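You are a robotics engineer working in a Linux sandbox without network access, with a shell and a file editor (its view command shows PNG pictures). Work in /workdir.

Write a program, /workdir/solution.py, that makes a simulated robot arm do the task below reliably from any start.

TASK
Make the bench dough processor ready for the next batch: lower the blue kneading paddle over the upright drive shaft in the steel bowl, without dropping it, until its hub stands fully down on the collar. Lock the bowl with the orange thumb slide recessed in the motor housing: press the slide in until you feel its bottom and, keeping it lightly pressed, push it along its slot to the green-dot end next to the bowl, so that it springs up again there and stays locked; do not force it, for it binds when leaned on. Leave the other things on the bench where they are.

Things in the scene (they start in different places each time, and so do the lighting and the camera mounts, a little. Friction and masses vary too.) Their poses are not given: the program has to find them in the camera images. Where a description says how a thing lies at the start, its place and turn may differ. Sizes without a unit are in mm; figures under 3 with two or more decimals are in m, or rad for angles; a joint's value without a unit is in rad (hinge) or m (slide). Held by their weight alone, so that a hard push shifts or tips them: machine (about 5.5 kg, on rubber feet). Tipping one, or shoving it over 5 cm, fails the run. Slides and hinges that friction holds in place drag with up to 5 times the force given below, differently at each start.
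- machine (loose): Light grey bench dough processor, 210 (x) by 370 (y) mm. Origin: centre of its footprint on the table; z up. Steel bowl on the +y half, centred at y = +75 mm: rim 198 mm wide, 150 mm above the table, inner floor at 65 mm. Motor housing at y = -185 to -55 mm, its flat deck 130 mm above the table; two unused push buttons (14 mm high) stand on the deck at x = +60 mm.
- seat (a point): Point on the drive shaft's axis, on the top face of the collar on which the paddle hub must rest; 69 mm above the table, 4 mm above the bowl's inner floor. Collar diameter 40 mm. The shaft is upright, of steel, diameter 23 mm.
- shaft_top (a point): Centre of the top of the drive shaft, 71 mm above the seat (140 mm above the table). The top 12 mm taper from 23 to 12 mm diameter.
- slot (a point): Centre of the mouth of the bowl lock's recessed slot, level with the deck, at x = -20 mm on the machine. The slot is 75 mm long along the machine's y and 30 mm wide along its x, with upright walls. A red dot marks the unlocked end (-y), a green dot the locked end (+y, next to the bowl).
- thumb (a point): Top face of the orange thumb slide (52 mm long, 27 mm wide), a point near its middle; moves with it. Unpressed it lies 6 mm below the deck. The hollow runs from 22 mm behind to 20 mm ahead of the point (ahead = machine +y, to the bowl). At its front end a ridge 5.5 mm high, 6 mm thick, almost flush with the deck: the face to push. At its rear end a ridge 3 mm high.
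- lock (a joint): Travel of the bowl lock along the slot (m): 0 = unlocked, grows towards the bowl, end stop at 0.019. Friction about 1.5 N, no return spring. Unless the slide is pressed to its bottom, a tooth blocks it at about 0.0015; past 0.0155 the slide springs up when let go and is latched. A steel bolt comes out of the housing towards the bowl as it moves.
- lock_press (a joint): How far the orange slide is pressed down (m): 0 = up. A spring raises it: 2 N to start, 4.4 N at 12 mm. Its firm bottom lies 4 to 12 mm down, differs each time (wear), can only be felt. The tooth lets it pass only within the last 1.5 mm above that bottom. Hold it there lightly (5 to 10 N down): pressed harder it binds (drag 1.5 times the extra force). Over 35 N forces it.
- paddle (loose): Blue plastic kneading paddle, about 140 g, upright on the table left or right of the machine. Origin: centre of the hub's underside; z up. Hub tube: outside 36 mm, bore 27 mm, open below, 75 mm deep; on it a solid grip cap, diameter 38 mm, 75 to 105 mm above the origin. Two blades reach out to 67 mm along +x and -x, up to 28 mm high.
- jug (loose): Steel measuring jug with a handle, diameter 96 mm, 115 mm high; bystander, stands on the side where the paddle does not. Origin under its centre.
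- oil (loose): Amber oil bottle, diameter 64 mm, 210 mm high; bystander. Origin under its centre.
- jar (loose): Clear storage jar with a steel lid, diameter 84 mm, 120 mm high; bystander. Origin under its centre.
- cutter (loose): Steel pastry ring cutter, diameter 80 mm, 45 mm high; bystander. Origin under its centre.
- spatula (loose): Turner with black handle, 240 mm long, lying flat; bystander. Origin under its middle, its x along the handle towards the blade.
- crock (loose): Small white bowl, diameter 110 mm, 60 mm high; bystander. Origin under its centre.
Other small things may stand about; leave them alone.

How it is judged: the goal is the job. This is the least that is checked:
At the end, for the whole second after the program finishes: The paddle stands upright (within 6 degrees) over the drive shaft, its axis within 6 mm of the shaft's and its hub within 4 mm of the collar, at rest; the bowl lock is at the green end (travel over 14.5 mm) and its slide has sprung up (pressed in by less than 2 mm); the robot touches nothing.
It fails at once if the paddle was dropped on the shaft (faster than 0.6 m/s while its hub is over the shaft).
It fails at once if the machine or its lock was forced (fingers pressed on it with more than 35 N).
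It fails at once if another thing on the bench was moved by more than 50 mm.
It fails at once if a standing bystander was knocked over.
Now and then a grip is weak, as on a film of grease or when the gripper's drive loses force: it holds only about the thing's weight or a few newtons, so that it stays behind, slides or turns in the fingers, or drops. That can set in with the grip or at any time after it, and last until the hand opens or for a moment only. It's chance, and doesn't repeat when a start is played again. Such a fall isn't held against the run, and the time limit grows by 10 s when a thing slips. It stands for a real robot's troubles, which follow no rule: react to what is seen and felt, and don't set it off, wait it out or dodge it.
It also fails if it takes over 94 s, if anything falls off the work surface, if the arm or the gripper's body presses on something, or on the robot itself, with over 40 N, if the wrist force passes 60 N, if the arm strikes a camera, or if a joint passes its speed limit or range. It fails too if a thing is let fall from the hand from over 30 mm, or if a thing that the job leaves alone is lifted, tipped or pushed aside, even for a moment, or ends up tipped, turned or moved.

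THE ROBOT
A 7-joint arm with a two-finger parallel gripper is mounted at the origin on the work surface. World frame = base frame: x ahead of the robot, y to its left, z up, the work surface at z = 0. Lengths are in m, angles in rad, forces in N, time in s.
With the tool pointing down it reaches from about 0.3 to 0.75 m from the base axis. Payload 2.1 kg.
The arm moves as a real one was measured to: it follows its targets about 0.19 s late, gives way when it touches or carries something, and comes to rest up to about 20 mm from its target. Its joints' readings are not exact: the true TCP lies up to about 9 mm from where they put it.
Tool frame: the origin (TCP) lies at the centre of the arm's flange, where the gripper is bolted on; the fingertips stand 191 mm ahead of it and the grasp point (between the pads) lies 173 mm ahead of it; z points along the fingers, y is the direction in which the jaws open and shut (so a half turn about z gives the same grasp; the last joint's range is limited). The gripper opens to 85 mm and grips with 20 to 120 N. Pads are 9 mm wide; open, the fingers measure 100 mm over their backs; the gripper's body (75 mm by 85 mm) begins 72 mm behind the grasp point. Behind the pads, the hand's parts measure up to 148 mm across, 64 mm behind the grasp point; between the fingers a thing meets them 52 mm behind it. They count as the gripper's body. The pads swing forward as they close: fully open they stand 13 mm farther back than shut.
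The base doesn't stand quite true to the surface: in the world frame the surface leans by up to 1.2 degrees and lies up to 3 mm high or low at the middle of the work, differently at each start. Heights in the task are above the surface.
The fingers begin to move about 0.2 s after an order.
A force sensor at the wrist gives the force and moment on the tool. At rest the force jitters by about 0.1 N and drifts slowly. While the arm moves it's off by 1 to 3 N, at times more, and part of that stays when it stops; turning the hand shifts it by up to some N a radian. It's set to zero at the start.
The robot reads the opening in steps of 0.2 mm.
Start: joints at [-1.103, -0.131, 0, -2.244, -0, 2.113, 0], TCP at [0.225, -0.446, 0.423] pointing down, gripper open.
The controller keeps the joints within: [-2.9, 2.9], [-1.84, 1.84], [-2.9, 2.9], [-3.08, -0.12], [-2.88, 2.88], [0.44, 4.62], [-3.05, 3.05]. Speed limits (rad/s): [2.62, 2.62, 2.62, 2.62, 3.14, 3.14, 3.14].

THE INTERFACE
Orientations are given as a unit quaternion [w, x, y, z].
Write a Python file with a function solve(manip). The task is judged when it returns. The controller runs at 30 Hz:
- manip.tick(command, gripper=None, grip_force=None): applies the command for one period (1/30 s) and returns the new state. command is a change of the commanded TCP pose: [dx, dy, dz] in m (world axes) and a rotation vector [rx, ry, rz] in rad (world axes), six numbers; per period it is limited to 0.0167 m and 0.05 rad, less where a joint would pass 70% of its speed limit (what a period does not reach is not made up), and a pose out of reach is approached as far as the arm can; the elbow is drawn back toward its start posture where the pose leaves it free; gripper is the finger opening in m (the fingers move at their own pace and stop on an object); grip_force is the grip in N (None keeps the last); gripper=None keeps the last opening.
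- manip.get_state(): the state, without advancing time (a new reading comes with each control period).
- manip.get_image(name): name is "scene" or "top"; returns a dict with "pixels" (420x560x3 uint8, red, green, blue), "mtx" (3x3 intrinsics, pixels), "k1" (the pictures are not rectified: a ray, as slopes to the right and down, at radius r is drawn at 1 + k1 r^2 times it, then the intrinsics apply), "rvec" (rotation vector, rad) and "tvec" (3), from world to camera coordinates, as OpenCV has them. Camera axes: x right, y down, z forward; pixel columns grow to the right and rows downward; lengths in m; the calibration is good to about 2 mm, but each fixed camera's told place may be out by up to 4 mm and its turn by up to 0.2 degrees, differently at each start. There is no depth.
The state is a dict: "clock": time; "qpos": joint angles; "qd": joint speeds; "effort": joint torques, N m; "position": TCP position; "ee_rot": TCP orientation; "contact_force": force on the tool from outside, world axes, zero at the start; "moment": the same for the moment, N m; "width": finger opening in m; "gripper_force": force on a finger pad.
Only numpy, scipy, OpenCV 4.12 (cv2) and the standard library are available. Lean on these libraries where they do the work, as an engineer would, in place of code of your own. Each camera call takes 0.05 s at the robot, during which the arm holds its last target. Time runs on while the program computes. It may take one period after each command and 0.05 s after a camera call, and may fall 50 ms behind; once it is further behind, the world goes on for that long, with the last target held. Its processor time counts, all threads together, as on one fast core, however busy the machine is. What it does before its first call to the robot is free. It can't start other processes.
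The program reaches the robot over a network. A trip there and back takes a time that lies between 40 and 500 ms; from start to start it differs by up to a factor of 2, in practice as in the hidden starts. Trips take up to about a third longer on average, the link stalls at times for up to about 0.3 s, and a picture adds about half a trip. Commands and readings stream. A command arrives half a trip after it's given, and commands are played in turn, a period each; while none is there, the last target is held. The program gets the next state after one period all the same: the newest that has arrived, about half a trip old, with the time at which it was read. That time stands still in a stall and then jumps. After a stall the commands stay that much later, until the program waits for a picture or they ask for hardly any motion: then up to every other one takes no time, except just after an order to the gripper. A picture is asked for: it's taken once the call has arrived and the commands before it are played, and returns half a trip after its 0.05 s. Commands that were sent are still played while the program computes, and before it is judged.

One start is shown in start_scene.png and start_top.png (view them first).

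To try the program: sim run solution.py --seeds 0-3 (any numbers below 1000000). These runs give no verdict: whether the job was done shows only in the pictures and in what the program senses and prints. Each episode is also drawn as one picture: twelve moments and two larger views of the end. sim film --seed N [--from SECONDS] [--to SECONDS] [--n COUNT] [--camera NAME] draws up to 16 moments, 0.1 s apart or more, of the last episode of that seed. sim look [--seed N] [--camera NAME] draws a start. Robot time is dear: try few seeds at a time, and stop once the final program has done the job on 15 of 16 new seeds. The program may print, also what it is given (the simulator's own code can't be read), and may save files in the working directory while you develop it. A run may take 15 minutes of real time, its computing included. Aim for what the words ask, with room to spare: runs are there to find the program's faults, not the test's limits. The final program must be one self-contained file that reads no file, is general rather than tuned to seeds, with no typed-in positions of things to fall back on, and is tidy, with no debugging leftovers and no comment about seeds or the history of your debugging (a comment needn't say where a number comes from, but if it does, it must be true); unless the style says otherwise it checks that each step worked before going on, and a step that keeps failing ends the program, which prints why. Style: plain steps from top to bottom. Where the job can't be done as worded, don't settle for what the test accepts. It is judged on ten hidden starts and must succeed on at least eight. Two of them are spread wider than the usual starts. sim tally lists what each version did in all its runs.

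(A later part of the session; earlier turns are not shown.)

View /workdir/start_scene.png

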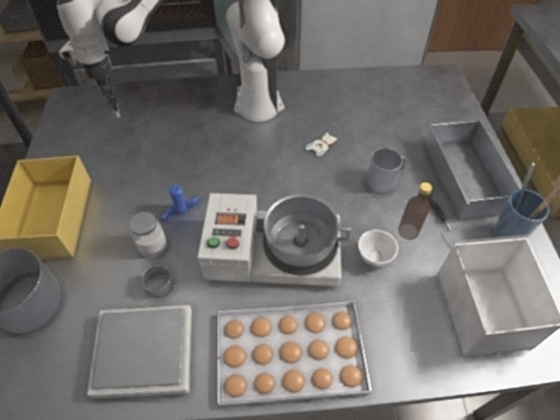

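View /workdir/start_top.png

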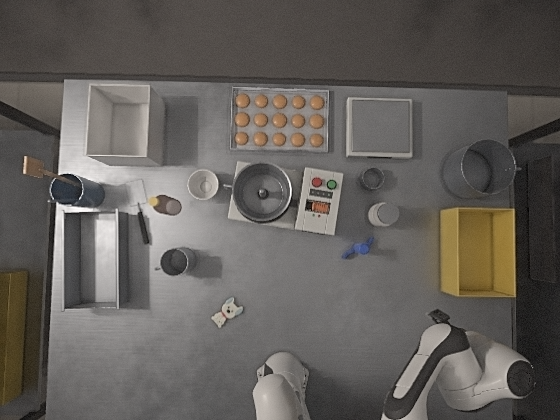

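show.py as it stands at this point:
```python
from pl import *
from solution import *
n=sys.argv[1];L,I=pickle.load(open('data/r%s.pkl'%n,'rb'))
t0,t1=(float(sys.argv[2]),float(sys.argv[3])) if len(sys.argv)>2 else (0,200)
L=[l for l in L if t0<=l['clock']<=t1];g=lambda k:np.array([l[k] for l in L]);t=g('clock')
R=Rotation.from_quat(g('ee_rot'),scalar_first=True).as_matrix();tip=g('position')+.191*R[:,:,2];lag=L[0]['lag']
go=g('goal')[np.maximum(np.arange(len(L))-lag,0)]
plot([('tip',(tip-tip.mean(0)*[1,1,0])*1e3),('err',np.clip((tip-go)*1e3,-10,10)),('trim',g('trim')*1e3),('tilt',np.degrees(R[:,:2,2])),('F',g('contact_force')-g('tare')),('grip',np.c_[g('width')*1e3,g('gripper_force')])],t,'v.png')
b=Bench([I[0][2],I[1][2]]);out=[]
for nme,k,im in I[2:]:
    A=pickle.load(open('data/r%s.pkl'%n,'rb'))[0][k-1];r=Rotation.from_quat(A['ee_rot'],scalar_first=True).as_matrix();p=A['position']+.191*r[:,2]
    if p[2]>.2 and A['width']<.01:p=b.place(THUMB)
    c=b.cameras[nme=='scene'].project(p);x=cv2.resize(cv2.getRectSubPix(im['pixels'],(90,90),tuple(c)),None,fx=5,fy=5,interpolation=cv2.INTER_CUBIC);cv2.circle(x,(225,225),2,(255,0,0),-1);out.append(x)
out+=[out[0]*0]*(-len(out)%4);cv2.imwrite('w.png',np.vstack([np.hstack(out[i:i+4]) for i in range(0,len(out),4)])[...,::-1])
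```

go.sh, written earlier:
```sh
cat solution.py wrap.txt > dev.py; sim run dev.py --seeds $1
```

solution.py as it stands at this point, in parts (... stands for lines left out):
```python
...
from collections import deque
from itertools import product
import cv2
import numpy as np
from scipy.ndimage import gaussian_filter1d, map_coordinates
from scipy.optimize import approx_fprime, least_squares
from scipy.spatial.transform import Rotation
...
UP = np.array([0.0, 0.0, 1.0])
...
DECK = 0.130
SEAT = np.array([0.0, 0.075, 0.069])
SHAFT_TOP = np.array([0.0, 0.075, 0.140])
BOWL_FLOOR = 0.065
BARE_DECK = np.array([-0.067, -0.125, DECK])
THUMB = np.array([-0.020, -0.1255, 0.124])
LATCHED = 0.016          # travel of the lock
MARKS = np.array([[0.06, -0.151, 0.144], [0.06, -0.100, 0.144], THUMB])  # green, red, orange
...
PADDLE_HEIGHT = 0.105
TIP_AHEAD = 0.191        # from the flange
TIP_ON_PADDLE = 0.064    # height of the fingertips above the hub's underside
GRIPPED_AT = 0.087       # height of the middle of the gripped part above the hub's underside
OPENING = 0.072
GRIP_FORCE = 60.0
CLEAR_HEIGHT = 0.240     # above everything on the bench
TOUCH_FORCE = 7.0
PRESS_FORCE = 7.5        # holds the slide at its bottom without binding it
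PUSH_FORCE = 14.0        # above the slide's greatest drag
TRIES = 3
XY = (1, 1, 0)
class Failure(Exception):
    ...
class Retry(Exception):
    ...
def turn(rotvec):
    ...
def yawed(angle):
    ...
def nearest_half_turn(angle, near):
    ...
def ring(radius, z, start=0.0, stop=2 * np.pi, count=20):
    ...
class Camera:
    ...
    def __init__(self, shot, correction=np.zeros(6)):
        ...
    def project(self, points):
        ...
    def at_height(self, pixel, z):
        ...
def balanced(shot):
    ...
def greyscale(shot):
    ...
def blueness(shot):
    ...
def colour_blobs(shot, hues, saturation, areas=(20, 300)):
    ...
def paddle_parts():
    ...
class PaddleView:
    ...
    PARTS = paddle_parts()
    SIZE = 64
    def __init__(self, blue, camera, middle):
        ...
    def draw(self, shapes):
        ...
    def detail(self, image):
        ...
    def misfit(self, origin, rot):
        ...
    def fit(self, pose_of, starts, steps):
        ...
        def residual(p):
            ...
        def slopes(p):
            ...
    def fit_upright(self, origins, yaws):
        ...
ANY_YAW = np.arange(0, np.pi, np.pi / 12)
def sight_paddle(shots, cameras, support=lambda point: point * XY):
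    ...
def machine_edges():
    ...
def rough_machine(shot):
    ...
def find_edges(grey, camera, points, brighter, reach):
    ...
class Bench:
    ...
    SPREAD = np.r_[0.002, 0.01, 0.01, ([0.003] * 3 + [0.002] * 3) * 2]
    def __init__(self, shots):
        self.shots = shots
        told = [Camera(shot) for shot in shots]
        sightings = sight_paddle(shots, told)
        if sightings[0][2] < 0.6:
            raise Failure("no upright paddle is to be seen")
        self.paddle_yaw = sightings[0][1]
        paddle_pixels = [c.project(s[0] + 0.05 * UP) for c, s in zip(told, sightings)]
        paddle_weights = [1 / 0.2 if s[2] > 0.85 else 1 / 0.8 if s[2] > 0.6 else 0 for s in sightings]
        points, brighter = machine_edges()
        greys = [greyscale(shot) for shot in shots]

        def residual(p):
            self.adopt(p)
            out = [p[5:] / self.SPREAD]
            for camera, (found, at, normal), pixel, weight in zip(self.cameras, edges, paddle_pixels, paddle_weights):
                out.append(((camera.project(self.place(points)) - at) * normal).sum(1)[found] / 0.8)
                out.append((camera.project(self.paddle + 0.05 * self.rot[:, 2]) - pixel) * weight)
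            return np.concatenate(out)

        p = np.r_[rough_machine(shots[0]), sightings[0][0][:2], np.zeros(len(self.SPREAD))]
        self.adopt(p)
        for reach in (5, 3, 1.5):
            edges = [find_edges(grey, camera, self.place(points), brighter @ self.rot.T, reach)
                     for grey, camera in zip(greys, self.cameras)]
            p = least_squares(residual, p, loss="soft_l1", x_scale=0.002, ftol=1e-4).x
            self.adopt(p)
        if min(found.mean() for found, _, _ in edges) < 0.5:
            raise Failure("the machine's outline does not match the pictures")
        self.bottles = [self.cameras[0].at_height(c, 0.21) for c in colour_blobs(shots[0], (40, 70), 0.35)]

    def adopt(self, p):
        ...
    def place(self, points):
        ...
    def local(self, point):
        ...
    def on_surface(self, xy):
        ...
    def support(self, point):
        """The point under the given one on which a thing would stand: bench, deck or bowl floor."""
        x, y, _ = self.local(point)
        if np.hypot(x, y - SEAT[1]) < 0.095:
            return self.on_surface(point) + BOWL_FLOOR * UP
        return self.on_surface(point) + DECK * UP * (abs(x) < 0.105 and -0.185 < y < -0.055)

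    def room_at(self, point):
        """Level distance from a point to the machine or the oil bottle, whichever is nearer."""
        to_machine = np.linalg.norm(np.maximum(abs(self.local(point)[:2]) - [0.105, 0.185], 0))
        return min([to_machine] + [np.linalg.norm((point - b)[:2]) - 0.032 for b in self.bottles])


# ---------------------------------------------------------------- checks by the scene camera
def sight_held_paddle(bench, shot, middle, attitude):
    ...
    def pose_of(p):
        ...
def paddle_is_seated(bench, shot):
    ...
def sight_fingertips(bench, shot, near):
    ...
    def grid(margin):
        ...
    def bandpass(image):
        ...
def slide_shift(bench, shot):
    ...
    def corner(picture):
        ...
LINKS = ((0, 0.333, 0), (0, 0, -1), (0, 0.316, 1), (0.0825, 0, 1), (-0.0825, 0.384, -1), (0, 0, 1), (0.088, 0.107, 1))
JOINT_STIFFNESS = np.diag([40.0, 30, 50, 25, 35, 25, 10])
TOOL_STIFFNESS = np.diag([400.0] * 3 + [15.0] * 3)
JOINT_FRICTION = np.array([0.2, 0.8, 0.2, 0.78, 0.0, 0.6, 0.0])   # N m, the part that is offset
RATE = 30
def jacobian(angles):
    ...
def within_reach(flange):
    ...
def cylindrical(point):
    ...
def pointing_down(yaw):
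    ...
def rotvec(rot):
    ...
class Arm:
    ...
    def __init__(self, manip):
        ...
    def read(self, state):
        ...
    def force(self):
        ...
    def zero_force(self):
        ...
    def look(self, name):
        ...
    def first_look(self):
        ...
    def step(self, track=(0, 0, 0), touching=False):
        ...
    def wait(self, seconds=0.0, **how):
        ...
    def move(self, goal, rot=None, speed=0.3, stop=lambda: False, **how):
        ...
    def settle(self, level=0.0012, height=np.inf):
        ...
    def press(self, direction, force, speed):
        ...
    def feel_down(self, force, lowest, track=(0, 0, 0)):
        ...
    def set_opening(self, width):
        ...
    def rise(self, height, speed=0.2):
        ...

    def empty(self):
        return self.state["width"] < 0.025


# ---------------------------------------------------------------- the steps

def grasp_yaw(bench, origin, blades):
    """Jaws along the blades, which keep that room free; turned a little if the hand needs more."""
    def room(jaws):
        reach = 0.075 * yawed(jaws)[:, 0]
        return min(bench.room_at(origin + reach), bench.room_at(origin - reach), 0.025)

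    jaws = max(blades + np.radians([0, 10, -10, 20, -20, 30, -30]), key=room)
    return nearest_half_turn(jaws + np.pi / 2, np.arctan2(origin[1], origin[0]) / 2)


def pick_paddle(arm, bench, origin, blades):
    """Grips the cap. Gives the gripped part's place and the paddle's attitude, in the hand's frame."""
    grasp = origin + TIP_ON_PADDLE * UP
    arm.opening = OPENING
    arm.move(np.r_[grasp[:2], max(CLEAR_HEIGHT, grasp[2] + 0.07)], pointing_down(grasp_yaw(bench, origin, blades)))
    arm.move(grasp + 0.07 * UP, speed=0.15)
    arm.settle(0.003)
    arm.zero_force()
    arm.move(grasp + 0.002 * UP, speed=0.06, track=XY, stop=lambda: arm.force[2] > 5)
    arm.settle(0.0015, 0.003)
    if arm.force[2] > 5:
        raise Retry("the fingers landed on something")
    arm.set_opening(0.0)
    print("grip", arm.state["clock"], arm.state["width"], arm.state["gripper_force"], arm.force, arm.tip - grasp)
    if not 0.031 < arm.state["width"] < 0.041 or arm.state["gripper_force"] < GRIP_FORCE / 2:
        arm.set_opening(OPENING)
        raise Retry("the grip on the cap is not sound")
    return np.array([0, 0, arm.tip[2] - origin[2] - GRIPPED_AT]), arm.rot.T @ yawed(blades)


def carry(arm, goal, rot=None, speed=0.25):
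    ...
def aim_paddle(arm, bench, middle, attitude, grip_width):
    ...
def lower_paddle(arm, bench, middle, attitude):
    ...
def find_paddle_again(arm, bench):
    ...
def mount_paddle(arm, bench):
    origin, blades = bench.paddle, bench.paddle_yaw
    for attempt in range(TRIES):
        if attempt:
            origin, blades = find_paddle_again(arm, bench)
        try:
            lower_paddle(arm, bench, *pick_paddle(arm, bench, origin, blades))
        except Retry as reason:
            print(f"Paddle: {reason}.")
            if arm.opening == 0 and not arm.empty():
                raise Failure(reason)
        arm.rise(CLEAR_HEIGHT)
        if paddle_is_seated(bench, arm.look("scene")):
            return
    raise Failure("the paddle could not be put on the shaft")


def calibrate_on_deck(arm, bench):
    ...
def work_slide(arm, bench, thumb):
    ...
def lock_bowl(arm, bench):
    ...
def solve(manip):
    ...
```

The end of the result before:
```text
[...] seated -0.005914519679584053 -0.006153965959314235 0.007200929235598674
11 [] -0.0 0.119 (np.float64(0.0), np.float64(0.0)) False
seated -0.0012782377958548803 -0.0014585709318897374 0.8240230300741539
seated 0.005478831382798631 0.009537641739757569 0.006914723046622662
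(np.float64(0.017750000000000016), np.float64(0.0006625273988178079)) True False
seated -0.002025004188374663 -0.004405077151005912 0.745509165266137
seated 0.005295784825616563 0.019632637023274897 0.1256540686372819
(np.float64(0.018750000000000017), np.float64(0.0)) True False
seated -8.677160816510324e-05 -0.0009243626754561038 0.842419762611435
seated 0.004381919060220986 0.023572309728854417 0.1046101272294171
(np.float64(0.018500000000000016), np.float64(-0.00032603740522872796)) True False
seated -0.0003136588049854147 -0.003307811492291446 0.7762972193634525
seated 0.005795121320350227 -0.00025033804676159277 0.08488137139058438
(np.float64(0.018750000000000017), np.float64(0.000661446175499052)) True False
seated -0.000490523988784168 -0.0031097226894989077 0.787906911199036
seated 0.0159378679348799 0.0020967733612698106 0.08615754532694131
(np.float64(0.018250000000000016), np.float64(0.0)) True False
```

```bash
cd /workdir; python3 - <<'E'
s=open('solution.py').read()
def cut(a,b):
    global s
    i=s.index(a);j=s.index(b,i);s=s[:i]+s[j:]
cut("        self.bottles =","\n    def adopt")
cut("\n    def room_at","\n\n# ------")
cut("def grasp_yaw","def pick_paddle")
s=s.replace('''    arm.opening = OPENING
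    arm.move(np.r_[grasp[:2], max(CLEAR_HEIGHT, grasp[2] + 0.07)], pointing_down(grasp_yaw(bench, origin, blades)))''','''    # The jaws open along the blades, which keep that room free.
    yaw = nearest_half_turn(blades + np.pi / 2, np.arctan2(origin[1], origin[0]) / 2)
    arm.opening = OPENING
    arm.move(np.r_[grasp[:2], max(CLEAR_HEIGHT, grasp[2] + 0.07)], pointing_down(yaw))''').replace("pick_paddle(arm, bench, ","pick_paddle(arm, ")
open('solution.py','w').write(s)
E
sh go.sh 12-17
```

```text
seed 12: ran (46.96 s, 0.65 s of it while the program computed)
  peaks (forces smoothed over 0.04 s; joint_speed as a share of its limit): {'wrist_N': 16.75, 'joint_speed': 0.32}
  printed:
    lag 19 [0.6051 0.0564 0.0013] [-0.0065  0.0064  1.    ] [ 0.4309 -0.4244  0.0032]
    grip 9.8833 0.034730000000000004 58.9533335730448 [-0.6112  0.4058  1.3545] [-0.0002 -0.0003 -0.0018]
    held [ 0.0028  0.0031  0.1386 -0.0045] 0.8403505436575115
    tip 20.7167 [-0.0001 -0.0001 -0.0143] [-0.0498 -0.232  -0.0858] [-0.0108  0.0038 -0.0571]
    seat 23.0583 [0.0008 0.0005 0.0054] [-1.4289 -0.6854  6.0799]
    seated 0.001583114498957188 0.004955080525326545 0.597210499519965
    seated 0.0007850205264931775 -0.001177825362692215 0.7162274284255488
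    fingers 0.7311350107192993
    deck 32.0083 [-0.001  -0.0047  0.005 ] [-2.9093  0.3707  7.0612]
    bottom 37.3167 [ 0.0011 -0.0002 -0.005 ] [-1.9962  0.4423  6.9046]
    end 41.275 [ 0.0003  0.0276 -0.0053] [  1.1006 -11.9887   9.1741]
    The slide has gone 18.3 mm. 0.00034698012599110247
    Done: the paddle is seated and the bowl is locked.
    log 5
seed 13: ran (46.39 s, 0.87 s of it while the program computed)
  peaks (forces smoothed over 0.04 s; joint_speed as a share of its limit): {'wrist_N': 23.83, 'joint_speed': 0.4}
  printed:
    lag 26 [0.5249 0.0632 0.0016] [ 0.0005 -0.0038  1.    ] [ 0.4693 -0.2861  0.0003]
    grip 9.6083 0.034730000000000004 58.5974613057715 [ 0.3625  0.1498 -0.6128] [ 0.0009 -0.0019  0.0024]
    held [ 0.0165  0.0016  0.068  -0.0001] 0.8678539312780641
    tip 21.0583 [-0.0002  0.0001 -0.0142] [ 0.2193 -0.1626 -0.0348] [-0.0066  0.0044 -0.082 ]
    seat 22.2333 [ 0.0017 -0.0002  0.0544] [-1.8878 -1.01   11.1577]
    seated 0.003941902679985772 0.03578283253361694 0.5709478901384553
    The hub is not down on the collar; aiming again.
    held [0.0136 0.0019 0.123  0.0027] 0.8837742492745311
    tip 30.2417 [-0.0001 -0.     -0.0142] [-0.0674 -0.0031  0.1144] [-0.01    0.0043 -0.081 ]
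    seat 32.2417 [ 0.0096 -0.0006  0.0514] [-0.603  -1.5648 20.9513]
    seated 0.0033151665761077804 0.028211553543227918 0.6219698881197977
    The hub is not down on the collar; aiming again.
    held [0.0141 0.0016 0.2235 0.0103] 0.873712127820537
    tip 42.5833 [-0.0001  0.0001 -0.014 ] [ 0.1054 -0.0483  0.2067] [-0.0007  0.0041 -0.0822]
    seat 43.8417 [0.0037 0.0001 0.0537] [-4.1724 -1.1644 15.0659]
    seated 0.0010215681451221912 0.046506116871684364 0.7024835838975638
    The hub is not down on the collar; aiming again.
    Stopped: the paddle does not go on to the shaft.
    log 7
seed 14: ran (48.14 s, 0.62 s of it while the program computed)
  peaks (forces smoothed over 0.04 s; joint_speed as a share of its limit): {'wrist_N': 15.12, 'joint_speed': 0.32}
  printed:
    lag 20 [ 0.4964 -0.074   0.0019] [-0.0019  0.0087  1.    ] [ 0.3739  0.2915 -0.0015]
    grip 10.3917 0.036089 59.9622707788554 [-0.1529 -0.1753 -1.0906] [0.0021 0.0008 0.0034]
    held [ 0.0074  0.0066  0.0994 -0.0069] 0.8451106273902833
    tip 20.25 [-0.0004 -0.0002 -0.014 ] [0.3653 0.0174 0.0685] [-0.0025  0.0072 -0.067 ]
    seat 23.1917 [0.0005 0.0006 0.0004] [-1.2107 -0.0479  5.6409]
    seated 0.0005423906924805486 0.0002447252628484593 0.6772875024689875
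    seated -0.0005587498694232356 -0.002837906861515387 0.8019011451563147
    fingers 0.7031437158584595
    deck 32.4833 [ 0.0001 -0.0093  0.0026] [-2.5557  0.8843  6.7657]
    bottom 38.3 [ 0.0015 -0.0004 -0.0095] [-1.6673  0.87    6.5487]
    end 42.3667 [ 0.0032  0.028  -0.0098] [ -1.7065 -11.9079   6.9117]
    The slide has gone 18.0 mm. 0.0
    Done: the paddle is seated and the bowl is locked.
    log 6
seed 15: ran (64.17 s, 0.73 s of it while the program computed)
  peaks (forces smoothed over 0.04 s; joint_speed as a share of its limit): {'wrist_N': 16.04, 'joint_speed': 0.25}
  printed:
    lag 18 [ 0.6217 -0.0032  0.0001] [ 0.0019 -0.0046  1.    ] [0.4202 0.4462 0.0026]
    grip 10.9417 0.03624 60.566398001101334 [ 0.4166 -0.4438 -0.8053] [0.0017 0.0018 0.003 ]
    Paddle: the paddle slipped out of the hand.
    seated -0.00274251391824281 -0.0024801355187181037 0.016220395805105592
    again (array([0.4162, 0.4489, 0.0026]), np.float64(-0.034040483438593824), np.float64(0.8823440772902896)) (array([0.415 , 0.4486, 0.0026]), np.float64(-0.04499685867896484), np.float64(0.8561128131719978))
    grip 27.3167 0.03624 60.58108842582442 [-0.3224 -0.0414  0.8634] [-0.0006 -0.0001  0.0032]
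    held [ 0.0018  0.0055  0.0664 -0.0277] 0.8881189874780724
    tip 37.5833 [-0.0009 -0.0009 -0.0145] [ 0.1394 -0.2984  0.2356] [-0.0046  0.0046 -0.0658]
    seat 40.3417 [ 0.0002 -0.0003 -0.0008] [-1.4357 -0.4541  5.727 ]
    seated -0.00014015871791923893 -0.00042214378593107173 0.7637694886872283
    seated -0.0007703936328240103 -0.002036360557524083 0.8140484492191051
    fingers 0.6610381603240967
    deck 48.9917 [ 0.0026 -0.0046  0.0008] [-2.6126  0.4919  6.4707]
    bottom 54.1083 [ 0.0009 -0.0001 -0.0057] [-1.5235  0.2146  6.1489]
    end 58.575 [ 0.0006  0.027  -0.0056] [  0.7681 -12.4177   8.2387]
    The slide has gone 17.8 mm. 0.0
    Done: the paddle is seated and the bowl is locked.
    log 8
seed 16: ran (44.83 s, 0.42 s of it while the program computed)
  peaks (forces smoothed over 0.04 s; joint_speed as a share of its limit): {'wrist_N': 15.28, 'joint_speed': 0.25}
  printed:
    lag 19 [ 0.5553 -0.1086  0.0027] [0.0066 0.0146 0.9999] [ 0.4342 -0.4657  0.0087]
    grip 9.3167 0.035183000000000006 58.72633837439935 [ 0.0282  0.2567 -1.8563] [ 0.0008 -0.0017  0.0033]
    held [ 0.0005  0.0049  0.0964 -0.0334] 0.8552759583338689
    tip 19.3833 [-0.0001 -0.0001 -0.0146] [0.2257 0.0675 0.3308] [-0.0086  0.0053 -0.0669]
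    seat 21.9583 [0.0008 0.0009 0.0027] [-1.408   0.1441  5.6399]
    seated -4.440153423400479e-05 0.0032925476350771487 0.6880163782382434
    seated 0.0002346375078534624 -0.0020583438320280955 0.7799219126826549
    fingers 0.6708629131317139
    deck 30.2667 [-0.0007 -0.0051  0.005 ] [-1.7487  0.8548  5.8167]
    bottom 35.5667 [ 0.0015 -0.0005 -0.01  ] [-1.7935  0.6652  6.6242]
    end 39.3583 [ 0.0033  0.0271 -0.01  ] [ -1.9247 -12.0093   7.0867]
    The slide has gone 18.3 mm. 0.0
    Done: the paddle is seated and the bowl is locked.
    log 9
seed 17: ran (49.39 s, 0.38 s of it while the program computed)
  peaks (forces smoothed over 0.04 s; joint_speed as a share of its limit): {'wrist_N': 15.14, 'joint_speed': 0.22}
  printed:
    lag 22 [ 0.6348 -0.0202  0.0019] [-0.0021 -0.0029  1.    ] [0.3643 0.2812 0.0022]
    grip 10.4667 0.03624 59.97148669717717 [-0.193   0.2644 -1.2997] [0.0016 0.0009 0.0031]
    held [-0.0023  0.0064  0.033   0.0158] 0.835686824741391
    tip 21.6083 [-0.0021 -0.0015 -0.0144] [-0.2641 -0.8205  0.0718] [-0.0068  0.0037 -0.0663]
    seat 24.5417 [-0.0016 -0.0015 -0.0007] [-2.1507 -1.0164  5.6309]
    seated -0.0005914815826087714 0.0029080445757106673 0.8499314027498185
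    seated -0.001973340313954159 0.0011081784164713952 0.8745064164444695
    fingers 0.719824492931366
    deck 33.8 [ 0.0019 -0.0043  0.0027] [-2.3023  0.1902  6.1288]
    bottom 39.4 [ 0.0007 -0.0002 -0.0056] [-1.2539  0.4877  6.2317]
    end 43.7417 [ 0.002   0.0257 -0.0055] [ -2.4682 -12.0247   7.3498]
    The slide has gone 17.0 mm. 0.0
    Done: the paddle is seated and the bowl is locked.
    log 10
seed 12 drawn, picture: /workdir/pics/film_24_12.png
seed 13 drawn, picture: /workdir/pics/film_24_13.png
seed 14 drawn, picture: /workdir/pics/film_24_14.png
seed 15 drawn, picture: /workdir/pics/film_24_15.png
seed 16 drawn, picture: /workdir/pics/film_24_16.png
seed 17 drawn, picture: /workdir/pics/film_24_17.png
6 run
```

```bash
cd /workdir; python3 show.py 8 8 22; cp v.png v2.png; python3 show.py 7 5 34
```

View /workdir/w.png

View /workdir/v.png

View /workdir/v2.png

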